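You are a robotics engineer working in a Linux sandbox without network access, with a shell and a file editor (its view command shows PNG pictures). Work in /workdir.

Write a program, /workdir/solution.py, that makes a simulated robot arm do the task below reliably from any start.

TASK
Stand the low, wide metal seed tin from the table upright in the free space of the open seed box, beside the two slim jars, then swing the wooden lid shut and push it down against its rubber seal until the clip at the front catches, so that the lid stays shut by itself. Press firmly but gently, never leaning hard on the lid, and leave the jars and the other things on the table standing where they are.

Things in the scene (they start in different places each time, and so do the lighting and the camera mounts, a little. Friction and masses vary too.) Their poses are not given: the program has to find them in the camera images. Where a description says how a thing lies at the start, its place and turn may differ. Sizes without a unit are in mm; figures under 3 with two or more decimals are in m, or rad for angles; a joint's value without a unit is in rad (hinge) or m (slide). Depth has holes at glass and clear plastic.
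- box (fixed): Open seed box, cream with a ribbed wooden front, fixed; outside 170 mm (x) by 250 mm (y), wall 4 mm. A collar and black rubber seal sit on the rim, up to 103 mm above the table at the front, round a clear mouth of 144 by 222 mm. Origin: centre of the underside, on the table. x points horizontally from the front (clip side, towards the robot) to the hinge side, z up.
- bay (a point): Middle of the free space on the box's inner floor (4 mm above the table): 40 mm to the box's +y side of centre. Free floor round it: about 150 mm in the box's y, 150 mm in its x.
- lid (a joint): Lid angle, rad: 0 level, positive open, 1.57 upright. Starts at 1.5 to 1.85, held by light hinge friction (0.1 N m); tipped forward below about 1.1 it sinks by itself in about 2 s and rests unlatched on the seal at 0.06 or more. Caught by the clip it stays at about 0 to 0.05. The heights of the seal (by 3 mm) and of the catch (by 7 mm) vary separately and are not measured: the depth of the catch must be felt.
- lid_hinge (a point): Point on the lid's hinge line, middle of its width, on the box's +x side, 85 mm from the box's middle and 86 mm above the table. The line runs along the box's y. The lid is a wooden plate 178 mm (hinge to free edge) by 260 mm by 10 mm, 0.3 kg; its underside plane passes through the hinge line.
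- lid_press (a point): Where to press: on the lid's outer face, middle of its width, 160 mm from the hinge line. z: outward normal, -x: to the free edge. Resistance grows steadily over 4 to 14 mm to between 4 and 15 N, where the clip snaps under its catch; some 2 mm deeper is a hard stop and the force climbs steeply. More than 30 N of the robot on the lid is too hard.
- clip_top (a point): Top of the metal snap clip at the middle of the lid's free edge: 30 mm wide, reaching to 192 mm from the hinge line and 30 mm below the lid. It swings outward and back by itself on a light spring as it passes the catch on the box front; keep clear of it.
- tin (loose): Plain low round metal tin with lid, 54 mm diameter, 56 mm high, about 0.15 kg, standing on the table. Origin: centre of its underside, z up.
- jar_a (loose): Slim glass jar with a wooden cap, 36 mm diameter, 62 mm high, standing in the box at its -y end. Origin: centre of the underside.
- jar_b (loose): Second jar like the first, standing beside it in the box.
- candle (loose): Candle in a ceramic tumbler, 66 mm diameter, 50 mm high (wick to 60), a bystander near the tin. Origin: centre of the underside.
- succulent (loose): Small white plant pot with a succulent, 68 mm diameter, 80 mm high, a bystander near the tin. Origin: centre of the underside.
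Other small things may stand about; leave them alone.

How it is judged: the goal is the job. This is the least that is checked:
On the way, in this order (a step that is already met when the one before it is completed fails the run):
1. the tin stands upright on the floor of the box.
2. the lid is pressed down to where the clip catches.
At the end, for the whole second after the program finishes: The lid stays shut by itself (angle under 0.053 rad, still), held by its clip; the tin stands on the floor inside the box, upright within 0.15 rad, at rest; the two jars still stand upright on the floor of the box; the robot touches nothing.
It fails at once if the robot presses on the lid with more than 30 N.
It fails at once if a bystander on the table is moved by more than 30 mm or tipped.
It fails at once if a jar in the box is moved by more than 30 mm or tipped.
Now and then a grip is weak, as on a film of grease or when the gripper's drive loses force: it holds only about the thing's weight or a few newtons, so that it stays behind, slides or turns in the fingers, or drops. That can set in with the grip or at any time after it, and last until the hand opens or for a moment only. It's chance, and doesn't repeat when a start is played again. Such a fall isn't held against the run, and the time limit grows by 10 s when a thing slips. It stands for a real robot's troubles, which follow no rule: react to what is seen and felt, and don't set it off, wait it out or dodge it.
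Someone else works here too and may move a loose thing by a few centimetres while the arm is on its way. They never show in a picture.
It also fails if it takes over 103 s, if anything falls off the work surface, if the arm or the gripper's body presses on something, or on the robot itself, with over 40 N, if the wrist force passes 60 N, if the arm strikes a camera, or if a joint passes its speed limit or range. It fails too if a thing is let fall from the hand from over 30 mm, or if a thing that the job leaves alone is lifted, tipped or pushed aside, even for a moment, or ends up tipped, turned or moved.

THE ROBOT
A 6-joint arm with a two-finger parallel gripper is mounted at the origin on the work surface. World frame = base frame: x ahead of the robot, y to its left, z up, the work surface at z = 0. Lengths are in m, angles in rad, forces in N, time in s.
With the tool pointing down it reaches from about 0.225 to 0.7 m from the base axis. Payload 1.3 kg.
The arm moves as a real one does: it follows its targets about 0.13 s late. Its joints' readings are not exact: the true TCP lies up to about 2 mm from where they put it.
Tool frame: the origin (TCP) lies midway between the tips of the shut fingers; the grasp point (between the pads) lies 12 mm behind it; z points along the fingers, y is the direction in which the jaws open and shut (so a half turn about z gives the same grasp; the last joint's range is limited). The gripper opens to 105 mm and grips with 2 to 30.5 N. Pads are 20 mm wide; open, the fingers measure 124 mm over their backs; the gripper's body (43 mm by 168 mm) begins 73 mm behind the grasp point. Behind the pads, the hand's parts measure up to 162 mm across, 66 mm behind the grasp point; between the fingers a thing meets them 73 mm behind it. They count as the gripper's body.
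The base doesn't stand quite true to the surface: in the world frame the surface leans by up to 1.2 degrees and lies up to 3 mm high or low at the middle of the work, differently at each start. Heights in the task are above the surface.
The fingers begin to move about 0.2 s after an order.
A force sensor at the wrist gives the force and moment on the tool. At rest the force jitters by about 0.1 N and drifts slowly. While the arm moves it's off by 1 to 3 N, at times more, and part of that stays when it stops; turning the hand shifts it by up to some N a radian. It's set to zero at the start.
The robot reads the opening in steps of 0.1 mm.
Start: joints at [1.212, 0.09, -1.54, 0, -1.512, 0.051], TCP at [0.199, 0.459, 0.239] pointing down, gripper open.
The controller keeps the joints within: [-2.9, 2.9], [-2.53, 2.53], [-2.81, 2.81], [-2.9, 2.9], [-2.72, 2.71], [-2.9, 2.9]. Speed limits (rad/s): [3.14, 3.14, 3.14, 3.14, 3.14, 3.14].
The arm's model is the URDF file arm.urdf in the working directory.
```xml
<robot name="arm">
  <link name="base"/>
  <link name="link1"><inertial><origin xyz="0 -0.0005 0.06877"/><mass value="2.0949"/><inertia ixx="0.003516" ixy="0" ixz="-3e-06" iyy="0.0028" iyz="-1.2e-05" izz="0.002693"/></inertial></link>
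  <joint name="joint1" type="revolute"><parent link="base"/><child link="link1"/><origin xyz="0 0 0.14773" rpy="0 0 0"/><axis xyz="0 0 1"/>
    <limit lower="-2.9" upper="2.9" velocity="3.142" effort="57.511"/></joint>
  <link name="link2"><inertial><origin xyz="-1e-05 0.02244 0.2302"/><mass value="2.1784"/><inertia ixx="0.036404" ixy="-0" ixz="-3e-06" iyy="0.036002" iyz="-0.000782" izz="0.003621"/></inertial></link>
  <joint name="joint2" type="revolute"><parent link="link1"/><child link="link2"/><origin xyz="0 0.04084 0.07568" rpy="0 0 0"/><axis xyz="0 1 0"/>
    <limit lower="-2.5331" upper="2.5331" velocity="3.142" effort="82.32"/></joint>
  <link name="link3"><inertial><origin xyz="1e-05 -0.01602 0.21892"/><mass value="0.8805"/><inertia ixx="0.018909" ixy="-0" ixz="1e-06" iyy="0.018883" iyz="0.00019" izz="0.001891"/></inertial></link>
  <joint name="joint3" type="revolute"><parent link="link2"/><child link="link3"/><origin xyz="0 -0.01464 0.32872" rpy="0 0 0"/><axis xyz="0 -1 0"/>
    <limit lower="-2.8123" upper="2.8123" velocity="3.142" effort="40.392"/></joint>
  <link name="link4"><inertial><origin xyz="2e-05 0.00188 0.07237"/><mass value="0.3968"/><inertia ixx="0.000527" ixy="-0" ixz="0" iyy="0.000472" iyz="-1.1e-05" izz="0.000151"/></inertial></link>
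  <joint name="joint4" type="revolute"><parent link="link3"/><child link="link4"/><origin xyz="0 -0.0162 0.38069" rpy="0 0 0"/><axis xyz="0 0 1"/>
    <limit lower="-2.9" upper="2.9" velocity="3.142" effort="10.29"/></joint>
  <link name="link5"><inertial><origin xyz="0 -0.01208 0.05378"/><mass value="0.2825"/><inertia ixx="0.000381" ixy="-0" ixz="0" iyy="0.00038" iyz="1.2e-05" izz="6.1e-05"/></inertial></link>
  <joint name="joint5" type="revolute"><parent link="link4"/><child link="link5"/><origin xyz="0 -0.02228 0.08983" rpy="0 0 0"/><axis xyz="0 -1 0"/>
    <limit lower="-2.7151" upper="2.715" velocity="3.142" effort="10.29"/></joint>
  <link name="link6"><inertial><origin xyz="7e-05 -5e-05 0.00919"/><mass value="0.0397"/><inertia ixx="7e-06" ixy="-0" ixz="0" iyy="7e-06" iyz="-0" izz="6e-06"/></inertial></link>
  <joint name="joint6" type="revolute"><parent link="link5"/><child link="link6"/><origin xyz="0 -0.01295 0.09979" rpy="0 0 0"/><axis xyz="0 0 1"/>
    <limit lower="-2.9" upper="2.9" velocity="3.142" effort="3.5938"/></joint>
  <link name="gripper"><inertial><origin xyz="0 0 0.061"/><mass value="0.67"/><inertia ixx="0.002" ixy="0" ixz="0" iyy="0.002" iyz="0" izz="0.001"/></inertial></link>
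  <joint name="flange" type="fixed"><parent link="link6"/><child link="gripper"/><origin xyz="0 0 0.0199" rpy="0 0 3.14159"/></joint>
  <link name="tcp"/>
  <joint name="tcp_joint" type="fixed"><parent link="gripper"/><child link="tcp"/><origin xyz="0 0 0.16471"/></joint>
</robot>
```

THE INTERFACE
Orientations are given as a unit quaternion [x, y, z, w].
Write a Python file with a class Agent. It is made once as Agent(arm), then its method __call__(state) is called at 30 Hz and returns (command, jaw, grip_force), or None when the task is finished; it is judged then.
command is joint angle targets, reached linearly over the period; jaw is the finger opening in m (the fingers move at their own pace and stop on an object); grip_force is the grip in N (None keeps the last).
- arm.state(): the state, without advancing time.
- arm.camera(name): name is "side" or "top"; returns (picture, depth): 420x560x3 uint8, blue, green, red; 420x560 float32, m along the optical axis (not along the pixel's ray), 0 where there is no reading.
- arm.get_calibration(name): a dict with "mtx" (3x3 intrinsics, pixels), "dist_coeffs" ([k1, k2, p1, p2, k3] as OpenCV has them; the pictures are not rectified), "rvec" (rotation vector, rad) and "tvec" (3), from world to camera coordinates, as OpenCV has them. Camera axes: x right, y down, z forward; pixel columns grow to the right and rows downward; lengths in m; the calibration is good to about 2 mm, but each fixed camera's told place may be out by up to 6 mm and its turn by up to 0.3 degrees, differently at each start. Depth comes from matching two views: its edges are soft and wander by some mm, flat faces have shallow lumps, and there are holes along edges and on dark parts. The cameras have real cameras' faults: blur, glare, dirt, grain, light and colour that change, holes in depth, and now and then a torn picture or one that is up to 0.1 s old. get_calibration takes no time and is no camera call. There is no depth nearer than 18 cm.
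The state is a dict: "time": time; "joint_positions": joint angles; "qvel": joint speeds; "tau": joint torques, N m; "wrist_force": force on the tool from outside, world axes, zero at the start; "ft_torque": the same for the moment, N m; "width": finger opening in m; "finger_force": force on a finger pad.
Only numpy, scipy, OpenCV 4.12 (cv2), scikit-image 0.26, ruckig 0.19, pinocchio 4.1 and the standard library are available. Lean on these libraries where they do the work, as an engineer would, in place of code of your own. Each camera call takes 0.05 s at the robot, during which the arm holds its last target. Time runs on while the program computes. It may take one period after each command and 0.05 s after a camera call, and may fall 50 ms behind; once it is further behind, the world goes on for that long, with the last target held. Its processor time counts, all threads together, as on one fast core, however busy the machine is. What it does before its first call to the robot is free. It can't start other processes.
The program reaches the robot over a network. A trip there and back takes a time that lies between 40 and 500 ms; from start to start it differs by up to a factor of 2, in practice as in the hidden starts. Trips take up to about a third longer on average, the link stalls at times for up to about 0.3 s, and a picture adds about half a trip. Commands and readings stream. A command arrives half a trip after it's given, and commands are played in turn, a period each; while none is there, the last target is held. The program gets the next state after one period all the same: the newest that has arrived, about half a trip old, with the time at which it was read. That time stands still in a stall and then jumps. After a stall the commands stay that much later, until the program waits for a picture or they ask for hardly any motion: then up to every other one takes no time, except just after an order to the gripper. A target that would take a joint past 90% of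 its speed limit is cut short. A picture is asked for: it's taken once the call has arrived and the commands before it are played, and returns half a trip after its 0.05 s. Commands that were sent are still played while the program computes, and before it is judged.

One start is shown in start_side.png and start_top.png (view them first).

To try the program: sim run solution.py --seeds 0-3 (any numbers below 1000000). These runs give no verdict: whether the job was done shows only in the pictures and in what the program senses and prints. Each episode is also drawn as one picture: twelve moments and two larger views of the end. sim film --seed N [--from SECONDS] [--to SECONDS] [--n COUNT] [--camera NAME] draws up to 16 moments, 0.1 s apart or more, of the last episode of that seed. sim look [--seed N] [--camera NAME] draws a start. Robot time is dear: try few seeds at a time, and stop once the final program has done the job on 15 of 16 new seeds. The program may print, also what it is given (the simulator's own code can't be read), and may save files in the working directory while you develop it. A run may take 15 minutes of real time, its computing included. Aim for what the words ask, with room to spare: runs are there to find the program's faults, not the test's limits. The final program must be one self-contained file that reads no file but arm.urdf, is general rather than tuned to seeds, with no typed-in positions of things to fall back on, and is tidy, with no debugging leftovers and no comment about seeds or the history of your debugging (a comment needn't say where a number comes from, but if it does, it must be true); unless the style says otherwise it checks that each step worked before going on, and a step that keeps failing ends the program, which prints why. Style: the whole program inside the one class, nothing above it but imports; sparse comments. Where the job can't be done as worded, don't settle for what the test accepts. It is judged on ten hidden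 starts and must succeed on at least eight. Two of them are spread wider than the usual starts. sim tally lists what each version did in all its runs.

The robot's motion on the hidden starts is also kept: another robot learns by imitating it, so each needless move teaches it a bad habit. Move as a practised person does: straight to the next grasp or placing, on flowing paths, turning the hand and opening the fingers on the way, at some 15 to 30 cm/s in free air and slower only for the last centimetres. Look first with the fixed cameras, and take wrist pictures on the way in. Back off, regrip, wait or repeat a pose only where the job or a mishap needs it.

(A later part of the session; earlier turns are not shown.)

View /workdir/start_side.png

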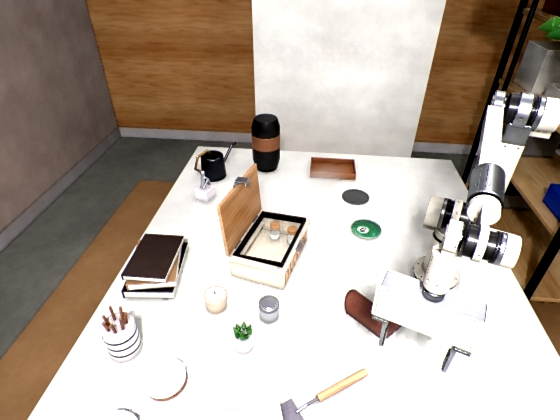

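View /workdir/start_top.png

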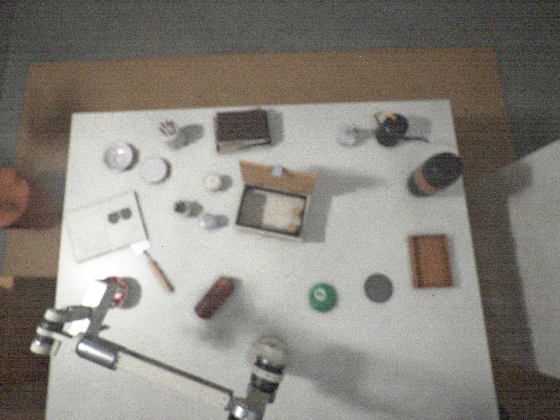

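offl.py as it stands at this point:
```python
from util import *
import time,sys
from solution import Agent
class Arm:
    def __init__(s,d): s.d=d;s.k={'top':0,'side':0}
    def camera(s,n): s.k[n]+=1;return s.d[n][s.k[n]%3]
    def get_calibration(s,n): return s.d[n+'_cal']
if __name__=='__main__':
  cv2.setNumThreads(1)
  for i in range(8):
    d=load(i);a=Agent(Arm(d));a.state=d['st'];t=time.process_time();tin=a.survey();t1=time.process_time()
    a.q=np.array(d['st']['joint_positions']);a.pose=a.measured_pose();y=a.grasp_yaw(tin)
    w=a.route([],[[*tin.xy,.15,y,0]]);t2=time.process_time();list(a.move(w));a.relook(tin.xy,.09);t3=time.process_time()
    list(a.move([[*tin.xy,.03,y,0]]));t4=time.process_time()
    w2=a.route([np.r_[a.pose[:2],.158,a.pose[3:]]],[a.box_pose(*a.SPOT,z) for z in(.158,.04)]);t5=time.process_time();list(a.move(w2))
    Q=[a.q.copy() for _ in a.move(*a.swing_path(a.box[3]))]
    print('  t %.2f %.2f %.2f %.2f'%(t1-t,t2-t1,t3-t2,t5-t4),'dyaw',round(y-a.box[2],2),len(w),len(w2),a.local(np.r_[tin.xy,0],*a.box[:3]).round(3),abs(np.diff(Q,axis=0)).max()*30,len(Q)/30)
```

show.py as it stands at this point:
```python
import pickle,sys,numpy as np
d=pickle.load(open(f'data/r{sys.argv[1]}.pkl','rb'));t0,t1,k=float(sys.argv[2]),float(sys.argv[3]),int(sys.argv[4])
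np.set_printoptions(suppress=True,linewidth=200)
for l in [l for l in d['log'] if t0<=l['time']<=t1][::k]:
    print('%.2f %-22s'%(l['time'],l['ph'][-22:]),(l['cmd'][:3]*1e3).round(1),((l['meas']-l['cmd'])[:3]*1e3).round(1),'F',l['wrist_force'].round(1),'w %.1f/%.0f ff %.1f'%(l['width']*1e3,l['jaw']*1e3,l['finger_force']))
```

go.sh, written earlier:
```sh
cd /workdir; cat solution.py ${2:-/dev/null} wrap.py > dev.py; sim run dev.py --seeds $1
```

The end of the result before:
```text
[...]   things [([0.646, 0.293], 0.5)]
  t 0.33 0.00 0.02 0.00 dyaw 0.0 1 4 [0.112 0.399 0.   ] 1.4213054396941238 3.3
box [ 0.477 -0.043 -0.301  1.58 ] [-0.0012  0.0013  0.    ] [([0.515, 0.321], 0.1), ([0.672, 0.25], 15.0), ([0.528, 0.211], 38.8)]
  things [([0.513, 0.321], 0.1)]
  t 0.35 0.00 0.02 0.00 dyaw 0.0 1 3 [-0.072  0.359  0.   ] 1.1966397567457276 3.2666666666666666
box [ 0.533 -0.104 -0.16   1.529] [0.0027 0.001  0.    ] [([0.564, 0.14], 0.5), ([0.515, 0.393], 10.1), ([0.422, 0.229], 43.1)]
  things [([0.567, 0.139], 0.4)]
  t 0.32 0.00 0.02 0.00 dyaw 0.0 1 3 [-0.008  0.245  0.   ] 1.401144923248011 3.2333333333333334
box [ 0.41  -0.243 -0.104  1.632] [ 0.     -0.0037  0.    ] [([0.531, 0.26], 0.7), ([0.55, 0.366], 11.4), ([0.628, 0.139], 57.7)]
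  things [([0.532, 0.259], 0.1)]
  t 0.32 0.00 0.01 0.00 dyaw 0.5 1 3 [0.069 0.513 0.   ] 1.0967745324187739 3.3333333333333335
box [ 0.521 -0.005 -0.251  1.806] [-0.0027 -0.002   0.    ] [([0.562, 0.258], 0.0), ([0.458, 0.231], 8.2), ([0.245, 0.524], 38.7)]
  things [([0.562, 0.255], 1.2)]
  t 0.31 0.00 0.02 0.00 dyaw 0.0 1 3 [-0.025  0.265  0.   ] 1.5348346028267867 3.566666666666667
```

```bash
cd /workdir; cat > t.py <<'E'
from offl import *
from scipy.optimize import least_squares
import builtins
for i in (2,3,7):
    d=load(i);a=Agent(Arm(d));a.state=d['st'];a.survey()
    for n in a.CAMERAS:
      o=[]
      for k in range(3):
        p=a.near_box(a.look(n).points,a.box)
        for dy in(-.05,.05):
            f=least_squares(lambda b:a.box_distance(p,b),a.box+[0,0,dy,0],loss='cauchy',f_scale=.003,x_scale=[1,1,10,10]);o.append(round(f.x[2],3))
      print(n,np.array(o))
E
python t.py; bash go.sh 1-4
```

```text
box [ 0.436 -0.281 -0.288  1.553] [-0.0011 -0.0036  0.    ] [([0.572, 0.342], 0.2), ([0.513, 0.206], 15.2), ([0.634, 0.222], 60.2)]
top [-0.291 -0.262 -0.303 -0.285 -0.293 -0.247]
side [-0.28  -0.28  -0.302 -0.27  -0.284 -0.284]
box [ 0.545 -0.108  0.026  1.592] [ 0.0001 -0.0021  0.    ] [([0.647, 0.294], 0.2), ([0.521, 0.378], 10.6), ([0.449, 0.213], 49.0)]
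top [ 0.016  0.016  0.006  0.01  -0.012  0.006]
side [-0.008  0.016 -0.013  0.015  0.023  0.023]
box [ 0.521 -0.005 -0.251  1.806] [-0.0027 -0.002   0.    ] [([0.562, 0.258], 0.0), ([0.458, 0.231], 8.2), ([0.245, 0.524], 38.7)]
top [-0.201 -0.202 -0.25  -0.159 -0.255 -0.164]
side [-0.197 -0.197 -0.205 -0.195 -0.249 -0.197]
seed 1: ran (23.83 s, 0.36 s of it while the program computed)
  peaks (forces smoothed over 0.04 s; joint_speed as a share of its limit): {'wrist_N': 17.27, 'joint_speed': 0.4}
  printed:
    box [ 0.513 -0.077  0.266  1.668] [-0.0038  0.0056  0.    ] [([0.467, 0.139], 0.4), ([0.521, 0.337], 13.1), ([0.616, 0.15], 30.3)]
      things [([0.464, 0.139], 2.7)]
    relook [-0.0028  0.0002] 2.6654659209197473
    The tin slipped out of the fingers.
      things [([0.457, 0.145], 1.5)]
    search namespace(xy=array([0.45659134, 0.14501272]), in_box=np.False_, cost=np.float64(1.5160757363729458))
    floor 0.0012
    press [1.08600e-01 1.23000e-02 2.40000e-03 1.53687e+01]
    hinge-tied 0.01804885671256516
    angle 0.016582342996002735
    Done: the tin is in the box and the clip holds the lid.
    KEY 654496
seed 2: ran (20.76 s, 0.41 s of it while the program computed)
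  peaks (forces smoothed over 0.04 s; joint_speed as a share of its limit): {'wrist_N': 17.43, 'joint_speed': 0.38}; upsets: ['tin was moved 19 mm at 3.2 s']
  printed:
    box [ 0.433 -0.279 -0.285  1.572] [-0.0016 -0.0027  0.    ] [([0.572, 0.343], 0.4), ([0.514, 0.207], 16.8), ([0.634, 0.221], 58.3)]
      things [([0.586, 0.333], 0.4)]
    relook [ 0.0139 -0.0102] 0.4219791657058779
    floor 0.0041
    press [1.11800e-01 1.11000e-02 1.80000e-03 1.46746e+01]
    hinge-tied 0.026957787234461555
    angle 0.031787005792773736
    Done: the tin is in the box and the clip holds the lid.
    KEY 680656
seed 3: ran (26.14 s, 0.34 s of it while the program computed)
  peaks (forces smoothed over 0.04 s; joint_speed as a share of its limit): {'wrist_N': 17.6, 'joint_speed': 0.44}; upsets: ['tin was moved 25 mm at 2.5 s']
  printed:
    box [ 0.541 -0.108 -0.01   1.592] [ 0.0003 -0.0013  0.    ] [([0.645, 0.295], 1.3), ([0.521, 0.378], 9.9), ([0.448, 0.212], 46.8)]
      things [([0.633, 0.317], 0.1)]
    relook [-0.0126  0.0214] 0.05339424434741693
    floor -0.0017
    press [1.05700e-01 1.43000e-02 2.80000e-03 1.66223e+01]
    hinge-tied 0.007716392127054911
    angle 0.017001825546246702
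    Done: the tin is in the box and the clip holds the lid.
    KEY 685080
seed 4: ran (18.32 s, 0.4 s of it while the program computed)
  peaks (forces smoothed over 0.04 s; joint_speed as a share of its limit): {'wrist_N': 16.12, 'joint_speed': 0.37}
  printed:
    box [ 0.476 -0.043 -0.309  1.584] [-0.0011  0.0014  0.    ] [([0.515, 0.321], 0.2), ([0.673, 0.25], 14.1), ([0.528, 0.211], 34.8)]
      things [([0.514, 0.322], 0.0), ([0.519, 0.226], 62.0)]
    relook [-0.0012  0.0006] 0.029144037350416027
    floor 0.0
    press [1.15400e-01 9.50000e-03 2.00000e-03 1.34036e+01]
    hinge-tied 0.031266056824088485
    angle 0.039971489786138285
    Done: the tin is in the box and the clip holds the lid.
    KEY 339501
seed 1 drawn, picture: /workdir/pics/film_13_1.png
seed 2 drawn, picture: /workdir/pics/film_13_2.png
seed 3 drawn, picture: /workdir/pics/film_13_3.png
seed 4 drawn, picture: /workdir/pics/film_13_4.png
4 run
```

```bash
cd /workdir; python show.py 654496 4 7 1 | cut -c1-130|head -60; python show.py 680656 9.5 12 2; cat > ph.py <<'E'
import pickle,sys
for k in sys.argv[1:]:
    d=pickle.load(open(f'data/r{k}.pkl','rb'));o=None;s=''
    for l in d['log']:
        if l['ph']!=o: o=l['ph'];s+=' %.1f:%s'%(l['time'],o.replace('stow_tin/','').replace('shut_lid/','L'))
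    print(k,s,[round(p[1],1) for p in d['pics']])
E
python ph.py 654496 680656 685080 339501
```

```text
4.01 stow_tin/pick/move     [466.8 138.8  77.6] [ 2.6  1.2 60.7] F [-1.3  0.4 -0.1] w 92.0/92 ff 0.0
4.01 stow_tin/pick/move     [466.8 138.8  70.7] [ 2.6  1.2 67.7] F [-1.3  0.4 -0.1] w 92.0/92 ff 0.0
4.04 stow_tin/pick/move     [466.8 138.8  64.2] [ 2.4  1.1 68.7] F [-0.9  0.5  0.5] w 92.0/92 ff 0.0
4.10 stow_tin/pick/move     [466.8 138.8  58.4] [ 2.1  0.8 63.3] F [-1.3 -0.1  0.2] w 92.0/92 ff 0.0
4.13 stow_tin/pick/move     [466.8 138.8  53.2] [ 1.9  0.7 61.6] F [-0.6  0.3  0.5] w 92.0/92 ff 0.0
4.17 stow_tin/pick/move     [466.8 138.8  48.5] [ 1.8  0.6 57.3] F [-0.7 -0.4  0.4] w 92.0/92 ff 0.0
4.20 stow_tin/pick/move     [466.8 138.8  44.3] [ 1.7  0.5 56.1] F [-1.1 -0.6  0.2] w 92.0/92 ff 0.0
4.23 stow_tin/pick/move     [466.8 138.8  40.3] [ 1.7  0.4 52.7] F [-0.4 -0.7 -0.5] w 92.0/92 ff 0.0
4.27 stow_tin/pick/move     [466.8 138.8  36.8] [ 1.4  0.3 49.1] F [ 0.2 -0.6 -0.2] w 92.0/92 ff 0.0
4.32 stow_tin/pick/move     [466.8 138.8  33.9] [ 1.1  0.1 42.4] F [-0.1 -0.7 -0.5] w 92.0/92 ff 0.0
4.33 stow_tin/pick/move     [466.8 138.8  32. ] [ 1.1  0.1 41.4] F [-1.1 -0.7  0.8] w 92.0/92 ff 0.0
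4.36 stow_tin/pick/move     [466.8 138.8  30.8] [ 1.2  0.  38.2] F [ 0.2 -0.6  1.4] w 92.0/92 ff 0.0
4.41 stow_tin/pick/move     [466.8 138.8  30.2] [ 1.2 -0.  30.5] F [-1.2 -0.   1.1] w 92.0/92 ff 0.0
4.43 stow_tin/pick/move     [466.8 138.8  30. ] [ 1.2 -0.1 26.9] F [-0.8 -0.5  0.5] w 92.0/92 ff 0.0
4.47 stow_tin/pick/wait     [466.8 138.8  30. ] [ 1.2 -0.1 22. ] F [-0.7 -0.  -0.2] w 92.0/0 ff 0.0
4.50 stow_tin/pick/wait     [466.8 138.8  30. ] [ 1.2 -0.2 17.5] F [-0.8  0.3  0.6] w 92.0/0 ff 0.0
4.54 stow_tin/pick/wait     [466.8 138.8  30. ] [ 1.  -0.3 12.4] F [-0.2 -0.2  0.5] w 92.0/0 ff 0.0
4.58 stow_tin/pick/wait     [466.8 138.8  30. ] [ 0.9 -0.4  8.8] F [-0.1 -0.4  0.4] w 92.0/0 ff 0.0
4.61 stow_tin/pick/wait     [466.8 138.8  30. ] [ 0.6 -0.5  5.9] F [-0.3 -0.4  0.1] w 92.0/0 ff 0.0
4.64 stow_tin/pick/wait     [466.8 138.8  30. ] [ 0.4 -0.6  3.7] F [-0.3 -0.4 -0.2] w 92.0/0 ff 0.0
4.67 stow_tin/pick/wait     [466.8 138.8  30. ] [ 0.3 -0.6  2.2] F [-0.7 -0.8 -0.5] w 92.0/0 ff 0.0
4.71 stow_tin/pick/wait     [466.8 138.8  30. ] [ 0.3 -0.7  1.3] F [-0.6 -0.8 -0.3] w 92.0/0 ff 0.0
4.74 stow_tin/pick/wait     [466.8 138.8  30. ] [ 0.4 -0.6  0.8] F [-0.6 -0.2 -0.1] w 92.0/0 ff 0.0
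4.78 stow_tin/pick/wait     [466.8 138.8  30. ] [ 0.5 -0.6  0.6] F [-0.8 -0.2  0.1] w 92.0/0 ff 0.0
4.81 stow_tin/pick/wait     [466.8 138.8  30. ] [ 0.6 -0.6  0.6] F [-0.9 -0.1  0.2] w 92.0/0 ff 0.0
4.84 stow_tin/pick/wait     [466.8 138.8  30. ] [ 0.7 -0.5  0.6] F [-0.7 -0.2  0.1] w 91.1/0 ff 0.0
4.87 stow_tin/pick/wait     [466.8 138.8  30. ] [ 0.7 -0.5  0.6] F [-0.7 -0.2  0.2] w 88.3/0 ff 0.0
4.90 stow_tin/pick/wait     [466.8 138.8  30. ] [ 0.7 -0.5  0.6] F [-0.9 -0.2  0.3] w 82.8/0 ff 0.0
4.93 stow_tin/pick/wait     [466.8 138.8  30. ] [ 0.7 -0.5  0.5] F [-0.9 -0.2  0.2] w 76.1/0 ff 0.0
4.97 stow_tin/pick/wait     [466.8 138.8  30. ] [ 0.6 -0.6  0.4] F [-0.9 -0.3  0.3] w 67.3/0 ff 0.0
5.01 stow_tin/pick/wait     [466.8 138.8  30. ] [ 0.6 -0.5  0.4] F [-1.2  0.2  0.5] w 60.0/0 ff 0.3
5.04 stow_tin/pick/wait     [466.8 138.8  30. ] [ 0.5 -0.4  0.4] F [-3.9  2.5  0.8] w 53.2/0 ff 21.5
5.08 stow_tin/place/move    [466.8 138.8  30.3] [ 0.6 -0.4  0.1] F [-0.6 -0.1  0.4] w 53.2/0 ff 20.0
5.11 stow_tin/place/move    [466.8 138.8  30.9] [ 0.6 -0.4 -0.5] F [-0.5 -0.3  0.6] w 53.2/0 ff 20.0
5.14 stow_tin/place/move    [466.8 138.8  32.3] [ 0.6 -0.4 -1.9] F [-0.6 -0.2  0.6] w 53.2/0 ff 20.0
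5.17 stow_tin/place/move    [466.8 138.8  34.3] [ 0.6 -0.4 -3.9] F [-0.6 -0.1  0.6] w 53.2/0 ff 20.0
5.21 stow_tin/place/move    [466.8 138.8  37.4] [ 0.6 -0.4 -7. ] F [-0.5 -0.3  0.7] w 53.2/0 ff 20.0
5.23 stow_tin/place/move    [466.8 138.8  41.4] [  0.5  -0.3 -11. ] F [-0.7  0.   0.5] w 53.2/0 ff 20.1
5.27 stow_tin/place/move    [466.8 138.8  46.3] [  0.5  -0.3 -16. ] F [-0.6 -0.4  0.7] w 53.2/0 ff 12.9
5.31 stow_tin/place/move    [466.8 138.8  52.1] [  0.4  -0.3 -21.8] F [-0.7 -0.6  0.9] w 53.2/0 ff 11.4
5.35 stow_tin/place/move    [466.8 138.8  58.7] [  0.4  -0.2 -28.4] F [-0.7 -0.7  0.8] w 53.2/0 ff 11.2
5.38 stow_tin/place/move    [466.8 138.8  66.3] [  0.4  -0.2 -36. ] F [-0.3 -0.4  0.1] w 53.2/0 ff 11.2
5.41 stow_tin/place/move    [466.8 138.8  74.7] [ -0.2  -0.3 -44.4] F [-0.5 -0.3 -0. ] w 53.2/0 ff 11.2
5.44 stow_tin/place/move    [466.8 138.8  83.7] [ -1.2  -0.6 -53.3] F [ 0.  -0.1 -0.9] w 53.2/0 ff 11.2
5.46 stow_tin/place/move    [466.8 138.7  93. ] [ -2.   -0.8 -62.5] F [-0.8 -0.2 -1.7] w 53.2/0 ff 11.2
5.47 stow_tin/place/move    [466.9 138.4 102.3] [ -2.7  -0.8 -71.4] F [-1.  -0.3 -1.9] w 53.2/0 ff 11.2
5.54 stow_tin/place/move    [467.  137.6 111.5] [ -4.8  -0.5 -75.8] F [-0.4 -0.4 -1.5] w 53.2/0 ff 11.2
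5.58 stow_tin/place/move    [467.2 135.8 120.4] [ -5.2   1.2 -79.9] F [-0.1 -0.1 -2.1] w 53.2/0 ff 11.2
5.61 stow_tin/place/move    [467.6 133.1 128.5] [ -5.3   4.1 -82.1] F [-1.   0.5 -2. ] w 53.1/0 ff 11.2
5.65 stow_tin/place/move    [468.  129.5 135.5] [ -5.3   7.9 -80.5] F [ 0.2 -1.3  1.5] w 49.5/0 ff 8.0
5.68 stow_tin/search/wait   [468.  129.5 135.5] [ -4.8   8.2 -72.5] F [-0.9  0.4 -1.6] w 34.4/92 ff 0.0
5.71 stow_tin/search/wait   [468.  129.5 135.5] [ -4.5   8.4 -66.2] F [-1.5 -0.4 -2. ] w 22.9/92 ff 0.0
5.74 stow_tin/search/wait   [468.  129.5 135.5] [ -4.2   8.6 -57.4] F [-1.2  0.5 -0.8] w 11.5/92 ff 0.0
5.78 stow_tin/search/wait   [468.  129.5 135.5] [ -4.    8.7 -48.4] F [-0.9  0.4 -0.6] w 5.6/92 ff 0.0
5.81 stow_tin/search/wait   [468.  129.5 135.5] [ -3.7   8.7 -39.3] F [-1.5 -0.1 -0.5] w 2.8/92 ff 0.0
5.83 stow_tin/search/wait   [468.  129.5 135.5] [ -3.5   8.3 -32.5] F [-0.7  0.2  0.2] w 1.6/92 ff 0.0
5.87 stow_tin/search/wait   [468.  129.5 135.5] [ -3.    7.1 -23.7] F [-0.7  0.   0.5] w 0.9/92 ff 0.0
5.88 stow_tin/search/wait   [468.  129.5 135.5] [ -2.6   6.4 -19.6] F [-1.1 -0.2  0.4] w 0.6/92 ff 0.0
5.92 stow_tin/search/wait   [468.  129.5 135.5] [ -1.7   5.  -12.7] F [-1.5  0.2  0.6] w 0.4/92 ff 0.0
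5.96 stow_tin/search/move   [468.  129.5 135.8] [-1.   3.6 -7.4] F [-1.4 -0.5  0.4] w 0.4/92 ff 0.0
9.52 stow_tin/place         [ 433.1 -237.6   36.7] [ 0.5 -0.   1.9] F [-0.7 -0.4 -1.7] w 53.2/0 ff 20.0
9.57 stow_tin/place         [ 433.1 -237.6   36.5] [ 0.4 -0.1  1.9] F [-0.4 -0.3 -1.7] w 53.2/0 ff 20.0
9.62 stow_tin/place         [ 433.1 -237.6   36.3] [ 0.4 -0.1  1.9] F [-0.7 -0.3 -1. ] w 53.2/0 ff 20.0
9.62 stow_tin/place         [ 433.1 -237.6   36.3] [ 0.4 -0.1  1.9] F [-0.7 -0.3 -1. ] w 53.2/0 ff 20.0
9.77 stow_tin/place/wait    [ 433.1 -237.6   38.1] [ 0.6 -0.2  0. ] F [-1.   0.4  2.5] w 53.2/78 ff 20.0
9.85 stow_tin/place/wait    [ 433.1 -237.6   38.1] [ 0.8 -0.3 -0.1] F [-1.5  0.5  3.8] w 53.2/78 ff 20.0
9.92 stow_tin/place/wait    [ 433.1 -237.6   38.1] [ 0.9 -0.4 -0.1] F [-1.6  0.5  5. ] w 53.2/78 ff 20.0
9.97 shut_lid/move          [ 433.1 -237.6   38.4] [ 0.9 -0.4 -0.4] F [-1.5  0.6  5.9] w 53.2/78 ff 20.0
10.05 shut_lid/move          [ 433.1 -237.6   40.3] [ 0.9 -0.4 -2.4] F [-1.7  0.7  6. ] w 53.2/78 ff 20.0
10.10 shut_lid/move          [ 433.1 -237.6   45.5] [ 0.9 -0.4 -7.5] F [-1.7  0.7  5.7] w 53.2/78 ff 20.0
10.18 shut_lid/move          [ 433.1 -237.6   54.4] [  0.5  -0.2 -16.9] F [-0.7 -0.6 -0.3] w 58.1/78 ff 0.0
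10.23 shut_lid/move          [ 433.1 -237.6   66.8] [  0.3  -0.2 -29.4] F [-0.9 -0.5 -0. ] w 67.2/78 ff 0.0
10.31 shut_lid/move          [ 433.1 -237.6   82.8] [ -0.7   0.2 -45.3] F [-0.3 -0.5 -0.2] w 75.7/78 ff 0.0
10.38 shut_lid/move          [ 433.1 -237.6  101.1] [ -2.5   1.1 -62.7] F [-1.  -0.6 -0.5] w 77.5/0 ff 0.0
10.43 shut_lid/move          [ 433.1 -237.6  119.7] [ -4.    1.9 -77.3] F [-1.2 -0.3 -0.6] w 77.9/0 ff 0.0
10.51 shut_lid/move          [ 433.1 -237.6  138.4] [ -3.7   1.8 -84.6] F [-0.4 -0.1 -0.4] w 77.9/0 ff 0.0
10.57 shut_lid/move          [ 433.1 -237.7  157.1] [ -3.1   1.6 -89.2] F [-0.6  0.2 -1.2] w 78.1/0 ff 0.0
10.61 shut_lid/move          [ 434.2 -237.8  175.7] [ -3.9   1.6 -99.8] F [-0.1 -0.7 -1.2] w 78.1/0 ff 0.0
10.69 shut_lid/move          [ 437.3 -238.2  194. ] [ -6.4   1.8 -96.1] F [ 0.4  1.3 -0.3] w 78.1/0 ff 0.0
10.75 shut_lid/move          [ 442.7 -238.9  211.9] [-11.3   2.4 -97.7] F [ 0.1  0.5 -0.3] w 77.2/0 ff 0.0
10.84 shut_lid/move          [ 450.1 -239.8  228.9] [-18.3   3.2 -89. ] F [-1.  -1.2 -0.3] w 62.2/0 ff 0.0
10.91 shut_lid/move          [ 459.6 -241.   245. ] [-27.    4.3 -86.4] F [-0.9 -0.7  0.8] w 47.8/0 ff 0.0
10.96 shut_lid/move          [ 470.4 -242.4  260.1] [-36.6   5.3 -87.5] F [-0.6 -0.5  0.9] w 36.5/0 ff 0.0
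11.02 shut_lid/move          [ 482.5 -244.2  274.1] [-46.    6.  -85.4] F [-0.9 -0.1  0.3] w 23.2/0 ff 0.0
11.11 shut_lid/move          [ 497.2 -247.1  285. ] [-53.9   7.3 -70.4] F [-3.1  0.1  0.6] w 5.0/0 ff 0.0
11.18 shut_lid/move          [ 513.9 -251.2  291.6] [-62.1  10.  -57.2] F [-1.  -0.4  0.1] w 1.0/0 ff 0.0
11.24 shut_lid/move          [ 531.2 -256.   293.8] [-71.   13.6 -45.3] F [-1.1 -1.1  0.5] w 0.4/0 ff 0.0
11.31 shut_lid/move          [ 546.1 -260.4  293.4] [-75.   16.4 -29.8] F [-1.6 -0.5  0.4] w 0.4/0 ff 0.0
11.36 shut_lid/move          [ 557.1 -263.6  289.9] [-76.5  18.  -15.9] F [-1.5 -1.2 -0.7] w 0.4/0 ff 0.0
11.41 shut_lid/move          [ 564.  -265.6  282.4] [-72.7  17.8   0.4] F [-0.4 -0.7  1.4] w 0.4/0 ff 0.0
11.49 shut_lid/move          [ 567.1 -266.5  270.8] [-55.7  13.8  22. ] F [-1.1 -0.5  0.1] w 0.4/0 ff 0.0
11.58 shut_lid/move          [ 566.8 -266.4  257.8] [-33.3   7.6  38.3] F [ 0.2 -0.8 -0.5] w 0.4/0 ff 0.0
11.65 shut_lid/move          [ 563.  -265.3  248.3] [-16.2   2.6  45.8] F [-0.1 -0.8  0.1] w 0.4/0 ff 0.0
11.69 shut_lid/move          [ 555.5 -263.1  243.1] [-2.1 -1.5 48. ] F [-0.1 -0.4  0. ] w 0.4/0 ff 0.0
11.77 shut_lid/move          [ 544.7 -260.   241.9] [16.2 -6.8 40.2] F [-0.1  0.1  1.4] w 0.4/0 ff 0.0
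11.83 shut_lid/move          [ 533.1 -256.6  242.4] [ 31.9 -11.3  29.6] F [ 0.2 -1.5  0.8] w 0.4/0 ff 0.0
11.91 shut_lid/move          [ 521.5 -253.7  242.3] [ 43.2 -13.9  15.8] F [ 0.4 -0.3 -0.1] w 0.4/0 ff 0.0
11.97 shut_lid/move          [ 509.9 -251.5  240.8] [ 51.  -14.6   6.9] F [0.1 0.3 0.2] w 0.4/0 ff 0.0
654496  0.0:pick/move 4.5:pick/wait 5.1:place/move 5.7:search/wait 6.0:search/move 6.3:pick/move 7.6:pick/wait 8.2:place/move 10.3:place 11.5:place/wait 11.7:Lmove 15.1:Lpress_lid 21.3:Lpress_lid/move 22.2: [0.2, 0.4, 0.7, 0.9, 3.5, 6.6, 22.5]
680656  0.0:pick/move 4.7:pick/wait 5.5:place/move 9.0:place 9.8:place/wait 10.0:Lmove 13.2:Lpress_lid 18.0:Lpress_lid/move 19.0: [0.2, 0.5, 0.8, 1.1, 3.9, 19.4]
685080  0.0:pick/move 4.5:pick/wait 5.1:place/move 7.9:place 9.5:place/wait 9.7:Lmove 13.0:Lpress_lid 23.6:Lpress_lid/move 24.6: [0.1, 0.4, 0.6, 0.7, 3.6, 24.8]
339501  0.0:pick/move 4.4:pick/wait 5.2:place/move 7.7:place 9.0:place/wait 9.2:Lmove 12.5:Lpress_lid 15.8:Lpress_lid/move 16.7: [0.1, 0.4, 0.6, 0.8, 3.5, 17.0]
```

```bash
cd /workdir; cat > ff.py <<'E'
import pickle,sys,numpy as np
for k in sys.argv[1:]:
    d=pickle.load(open(f'data/r{k}.pkl','rb'));o=None;s=''
    for l in d['log']:
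        if 'stow' in l['ph'] and (o is None or abs(l['finger_force']-o)>2): o=l['finger_force'];s+=' %.2f:%.1f'%(l['time'],o)
    print(k,s)
E
python ff.py 654496 680656 685080 339501; python show.py 685080 12.8 24.5 8; python show.py 685080 7.6 10 3
```

```bash
cd /workdir; sim film --seed 1 --from 4.9 --to 6.0 --n 12 --camera side; sim film --help
```

```text
654496  0.00:0.0 5.04:21.5 5.27:12.9 5.65:8.0 5.68:0.0 8.19:20.0
680656  0.00:0.0 5.52:20.4 6.59:17.7 6.63:20.0
685080  0.00:0.0 5.11:20.0
339501  0.00:0.0 5.10:2.2 5.13:20.0
12.81 shut_lid/move          [ 474.4 -105.8  127.1] [29.5 13.6 45.2] F [0.6 0.2 0.8] w 0.4/0 ff 0.3
13.08 shut_lid/press_lid     [ 471.4 -107.1  121. ] [ 6.7  3.6 12.4] F [-0.2 -0.9 -0.1] w 0.4/0 ff 0.0
13.33 shut_lid/press_lid     [ 471.4 -107.1  117.5] [0.3 0.3 3.6] F [-0.2 -0.6  0.1] w 0.4/0 ff 0.0
13.62 shut_lid/press_lid     [ 471.4 -107.1  115.2] [0.5 0.  3.7] F [ 0.  -0.7 -0.4] w 0.4/0 ff 0.0
13.87 shut_lid/press_lid     [ 471.4 -107.1  113.7] [ 0.6 -0.1  3.8] F [-0.1 -0.7  0. ] w 0.4/0 ff 0.0
14.15 shut_lid/press_lid     [ 471.4 -107.1  110.6] [ 0.2 -0.   3.6] F [-0.3 -0.5  0.1] w 0.4/0 ff 0.0
14.41 shut_lid/press_lid     [ 471.4 -107.1  107.2] [ 0.  -0.   3.6] F [ 0.2 -0.6 -0.1] w 0.4/0 ff 0.0
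14.68 shut_lid/press_lid     [ 471.4 -107.1  103.7] [-0.  -0.   3.5] F [-0.1 -0.5 -0.1] w 0.4/0 ff 0.0
14.93 shut_lid/press_lid     [ 471.3 -107.2  102.2] [-0.1 -0.   2. ] F [-1.7 -0.6  1.9] w 0.4/0 ff 0.9
15.21 shut_lid/press_lid     [ 471.2 -107.2  101.8] [-0.1 -0.   0.9] F [-2.9 -0.5  2.8] w 0.4/0 ff 1.4
15.47 shut_lid/press_lid     [ 470.8 -107.2  100. ] [ 0.3 -0.   2.1] F [-3.4 -0.3  3.3] w 0.4/0 ff 1.6
15.74 shut_lid/press_lid     [ 470.5 -107.1   98.4] [ 0.4 -0.   2.2] F [-3.6 -0.4  4.3] w 0.4/0 ff 2.2
16.00 shut_lid/press_lid     [ 470.1 -107.1   96.8] [ 0.7 -0.   2.4] F [-4.  -0.4  5.5] w 0.4/0 ff 2.7
16.27 shut_lid/press_lid     [ 469.7 -107.1   95.5] [ 0.9 -0.1  2.5] F [-4.4 -0.   6.5] w 0.4/0 ff 3.2
16.53 shut_lid/press_lid     [ 469.4 -107.1   94.5] [ 1.2 -0.1  2.6] F [-4.6  0.1  7.2] w 0.4/0 ff 3.6
16.81 shut_lid/press_lid     [ 469.1 -107.1   93.6] [ 1.4 -0.1  2.7] F [-4.7  0.2  7.7] w 0.4/0 ff 3.9
17.08 shut_lid/press_lid     [ 468.8 -107.    92.9] [ 1.6 -0.1  2.7] F [-4.3  0.5  8.4] w 0.4/0 ff 4.2
17.34 shut_lid/press_lid     [ 468.5 -107.    92.3] [ 1.8 -0.2  2.8] F [-4.2  0.3  8.6] w 0.4/0 ff 4.3
17.62 shut_lid/press_lid     [ 468.3 -107.    91.8] [ 2.  -0.2  2.8] F [-4.   0.4  8.9] w 0.4/0 ff 4.4
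17.88 shut_lid/press_lid     [ 468.1 -106.9   91.4] [ 2.2 -0.2  2.8] F [-3.7  0.3  8.9] w 0.4/0 ff 4.5
18.15 shut_lid/press_lid     [ 467.9 -106.9   91. ] [ 2.4 -0.3  2.8] F [-3.1 -0.   8.8] w 0.4/0 ff 4.3
18.39 shut_lid/press_lid     [ 467.7 -106.9   90.7] [ 2.6 -0.3  2.9] F [-3.6  0.1  9.8] w 0.4/0 ff 4.9
18.68 shut_lid/press_lid     [ 467.5 -106.9   90.5] [ 2.7 -0.3  3. ] F [-3.3  0.2 10. ] w 0.4/0 ff 5.0
18.94 shut_lid/press_lid     [ 467.4 -106.8   90.2] [ 2.9 -0.3  3. ] F [-3.1  0.1 10.3] w 0.4/0 ff 5.1
19.21 shut_lid/press_lid     [ 467.2 -106.8   90. ] [ 3.  -0.4  3. ] F [-2.9  0.2 10.3] w 0.4/0 ff 5.2
19.48 shut_lid/press_lid     [ 467.  -106.8   89.8] [ 3.2 -0.4  3. ] F [-2.8  0.  10.5] w 0.4/0 ff 5.3
19.73 shut_lid/press_lid     [ 466.9 -106.8   89.6] [ 3.3 -0.4  3. ] F [-2.7  0.  10.7] w 0.4/0 ff 5.4
20.01 shut_lid/press_lid     [ 466.8 -106.7   89.4] [ 3.4 -0.4  3.1] F [-2.5  0.2 10.9] w 0.4/0 ff 5.4
20.27 shut_lid/press_lid     [ 466.6 -106.7   89.2] [ 3.5 -0.4  3.1] F [-2.6  0.1 11.1] w 0.4/0 ff 5.5
20.55 shut_lid/press_lid     [ 466.5 -106.7   89.1] [ 3.7 -0.5  3.1] F [-2.4  0.  11.2] w 0.4/0 ff 5.6
20.81 shut_lid/press_lid     [ 466.4 -106.7   88.9] [ 3.8 -0.5  3.1] F [-2.1  0.  11.2] w 0.4/0 ff 5.6
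21.07 shut_lid/press_lid     [ 466.3 -106.7   88.8] [ 3.9 -0.5  3.1] F [-2.1 -0.  11.3] w 0.4/0 ff 5.7
21.35 shut_lid/press_lid     [ 466.2 -106.6   88.6] [ 4.  -0.5  3.1] F [-2.2 -0.  11.5] w 0.4/0 ff 5.8
21.62 shut_lid/press_lid     [ 466.1 -106.6   88.5] [ 4.1 -0.5  3.2] F [-2.  -0.2 11.6] w 0.4/0 ff 5.8
21.88 shut_lid/press_lid     [ 466.  -106.6   88.4] [ 4.2 -0.6  3.2] F [-1.7  0.  11.9] w 0.4/0 ff 5.9
22.15 shut_lid/press_lid     [ 465.9 -106.6   88.2] [ 4.2 -0.6  3.2] F [-1.7 -0.1 11.9] w 0.4/0 ff 6.0
22.42 shut_lid/press_lid     [ 465.8 -106.6   88.1] [ 4.3 -0.6  3.3] F [-2.1 -0.  12.8] w 0.4/0 ff 6.3
22.68 shut_lid/press_lid     [ 465.7 -106.6   88. ] [ 4.5 -0.6  3.4] F [-2.4  0.1 13.5] w 0.4/0 ff 6.7
22.94 shut_lid/press_lid     [ 465.5 -106.5   87.8] [ 4.6 -0.6  3.6] F [-2.6  0.3 14.4] w 0.4/0 ff 7.1
23.22 shut_lid/press_lid     [ 465.4 -106.5   87.7] [ 4.7 -0.7  3.7] F [-2.9  0.3 15.2] w 0.4/0 ff 7.6
23.48 shut_lid/press_lid     [ 465.2 -106.5   87.6] [ 4.9 -0.7  3.8] F [-3.2  0.5 16.1] w 0.4/0 ff 8.1
23.75 hut_lid/press_lid/move [ 465.2 -106.4   89.3] [ 4.9 -0.7  2.1] F [-3.6  0.6 17.2] w 0.4/0 ff 8.6
24.02 hut_lid/press_lid/move [ 465.2 -106.4   96.1] [ 4.9 -0.7 -4.6] F [ 0.1 -0.2 10.4] w 0.4/0 ff 5.2
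24.27 hut_lid/press_lid/move [ 465.2 -106.4  126.4] [  2.6  -0.2 -32.2] F [ 2.5 -0.6  1.2] w 0.4/0 ff 0.6
7.62 stow_tin/place/move    [529.2 -67.7  49.6] [ 2.8  2.  65.9] F [ 0.1 -0.7 -1.2] w 53.5/0 ff 20.0
7.72 stow_tin/place/move    [529.2 -67.7  43.3] [ 2.   1.3 47.9] F [-0.  -1.6 -2.1] w 53.5/0 ff 20.0
7.82 stow_tin/place/move    [529.2 -67.7  38.8] [ 0.9  1.4 30.8] F [-0.6 -1.6 -1.9] w 53.5/0 ff 20.0
7.92 stow_tin/place         [529.2 -67.7  38. ] [ 0.6  1.4 17.6] F [-0.4 -0.4 -1.7] w 53.5/0 ff 20.0
7.99 stow_tin/place         [529.2 -67.7  37.9] [ 0.8  1.1 11.1] F [-0.5 -0.6 -1.9] w 53.5/0 ff 20.0
8.12 stow_tin/place         [529.2 -67.7  37.9] [0.7 0.6 3.8] F [ 0.3 -0.9 -1.8] w 53.5/0 ff 20.0
8.19 stow_tin/place         [529.2 -67.7  37.7] [0.4 0.3 1.8] F [-0.  -0.8 -2.2] w 53.5/0 ff 20.0
8.32 stow_tin/place         [529.2 -67.7  36.8] [0.4 0.1 1.8] F [ 0.  -0.7 -1.9] w 53.5/0 ff 20.0
8.42 stow_tin/place         [529.2 -67.7  36.5] [0.4 0.  1.9] F [ 0.1 -0.6 -1.9] w 53.5/0 ff 20.0
8.52 stow_tin/place         [529.2 -67.7  36. ] [ 0.3 -0.   1.7] F [ 0.4 -0.5 -1.8] w 53.5/0 ff 20.0
8.61 stow_tin/place         [529.2 -67.7  35.2] [ 0.1 -0.   1.7] F [ 0.2 -0.5 -2.1] w 53.5/0 ff 20.0
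8.72 stow_tin/place         [529.2 -67.7  34.6] [ 0.1 -0.   1.8] F [-0.1 -0.4 -2. ] w 53.5/0 ff 20.0
8.82 stow_tin/place         [529.2 -67.7  34. ] [ 0.1 -0.   1.8] F [ 0.1 -0.4 -2. ] w 53.5/0 ff 20.0
8.91 stow_tin/place         [529.2 -67.7  33.3] [ 0.  -0.   1.8] F [ 0.1 -0.5 -2. ] w 53.5/0 ff 20.0
9.01 stow_tin/place         [529.2 -67.7  32.6] [-0.  -0.   1.8] F [ 0.2 -0.5 -2. ] w 53.5/0 ff 20.0
9.12 stow_tin/place         [529.2 -67.7  32. ] [ 0.  -0.   1.7] F [ 0.3 -0.5 -2. ] w 53.5/0 ff 20.0
9.20 stow_tin/place         [529.2 -67.7  31.3] [ 0.  -0.   1.8] F [ 0.1 -0.5 -1.9] w 53.5/0 ff 20.0
9.32 stow_tin/place         [529.2 -67.7  30.6] [ 0.  -0.   1.8] F [-0.1 -0.7 -1.9] w 53.5/0 ff 20.0
9.42 stow_tin/place         [529.2 -67.7  30.4] [ 0.3 -0.1  2. ] F [-1.  -0.3  1.3] w 53.5/0 ff 20.0
9.50 stow_tin/place/wait    [529.2 -67.7  32.3] [ 0.6 -0.1  0. ] F [-1.2 -0.6  3.6] w 53.5/78 ff 20.0
9.60 stow_tin/place/wait    [529.2 -67.7  32.3] [ 0.9 -0.1 -0.3] F [-1.3 -0.3  3.9] w 53.5/78 ff 20.0
9.72 shut_lid/move          [529.2 -67.7  32.6] [ 1.  -0.1 -0.8] F [-0.4 -0.1  3.6] w 53.5/78 ff 20.0
9.82 shut_lid/move          [529.2 -67.7  36.7] [ 1.  -0.1 -4.8] F [ 1.  -0.3  2.4] w 53.5/78 ff 20.0
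9.91 shut_lid/move          [529.2 -67.7  48.6] [ -0.1   0.  -17.3] F [ 0.2 -0.6  0.3] w 64.4/78 ff 0.0
```

```text
picture: /workdir/pics/part_0_1.png
usage: sim film [-h] [--seed SEED] [--from START] [--to STOP] [--n N]
                [--camera CAMERA]

options:
  -h, --help       show this help message and exit
  --seed SEED
  --from START
  --to STOP
  --n N
  --camera CAMERA
```

View /workdir/pics/part_0_1.png

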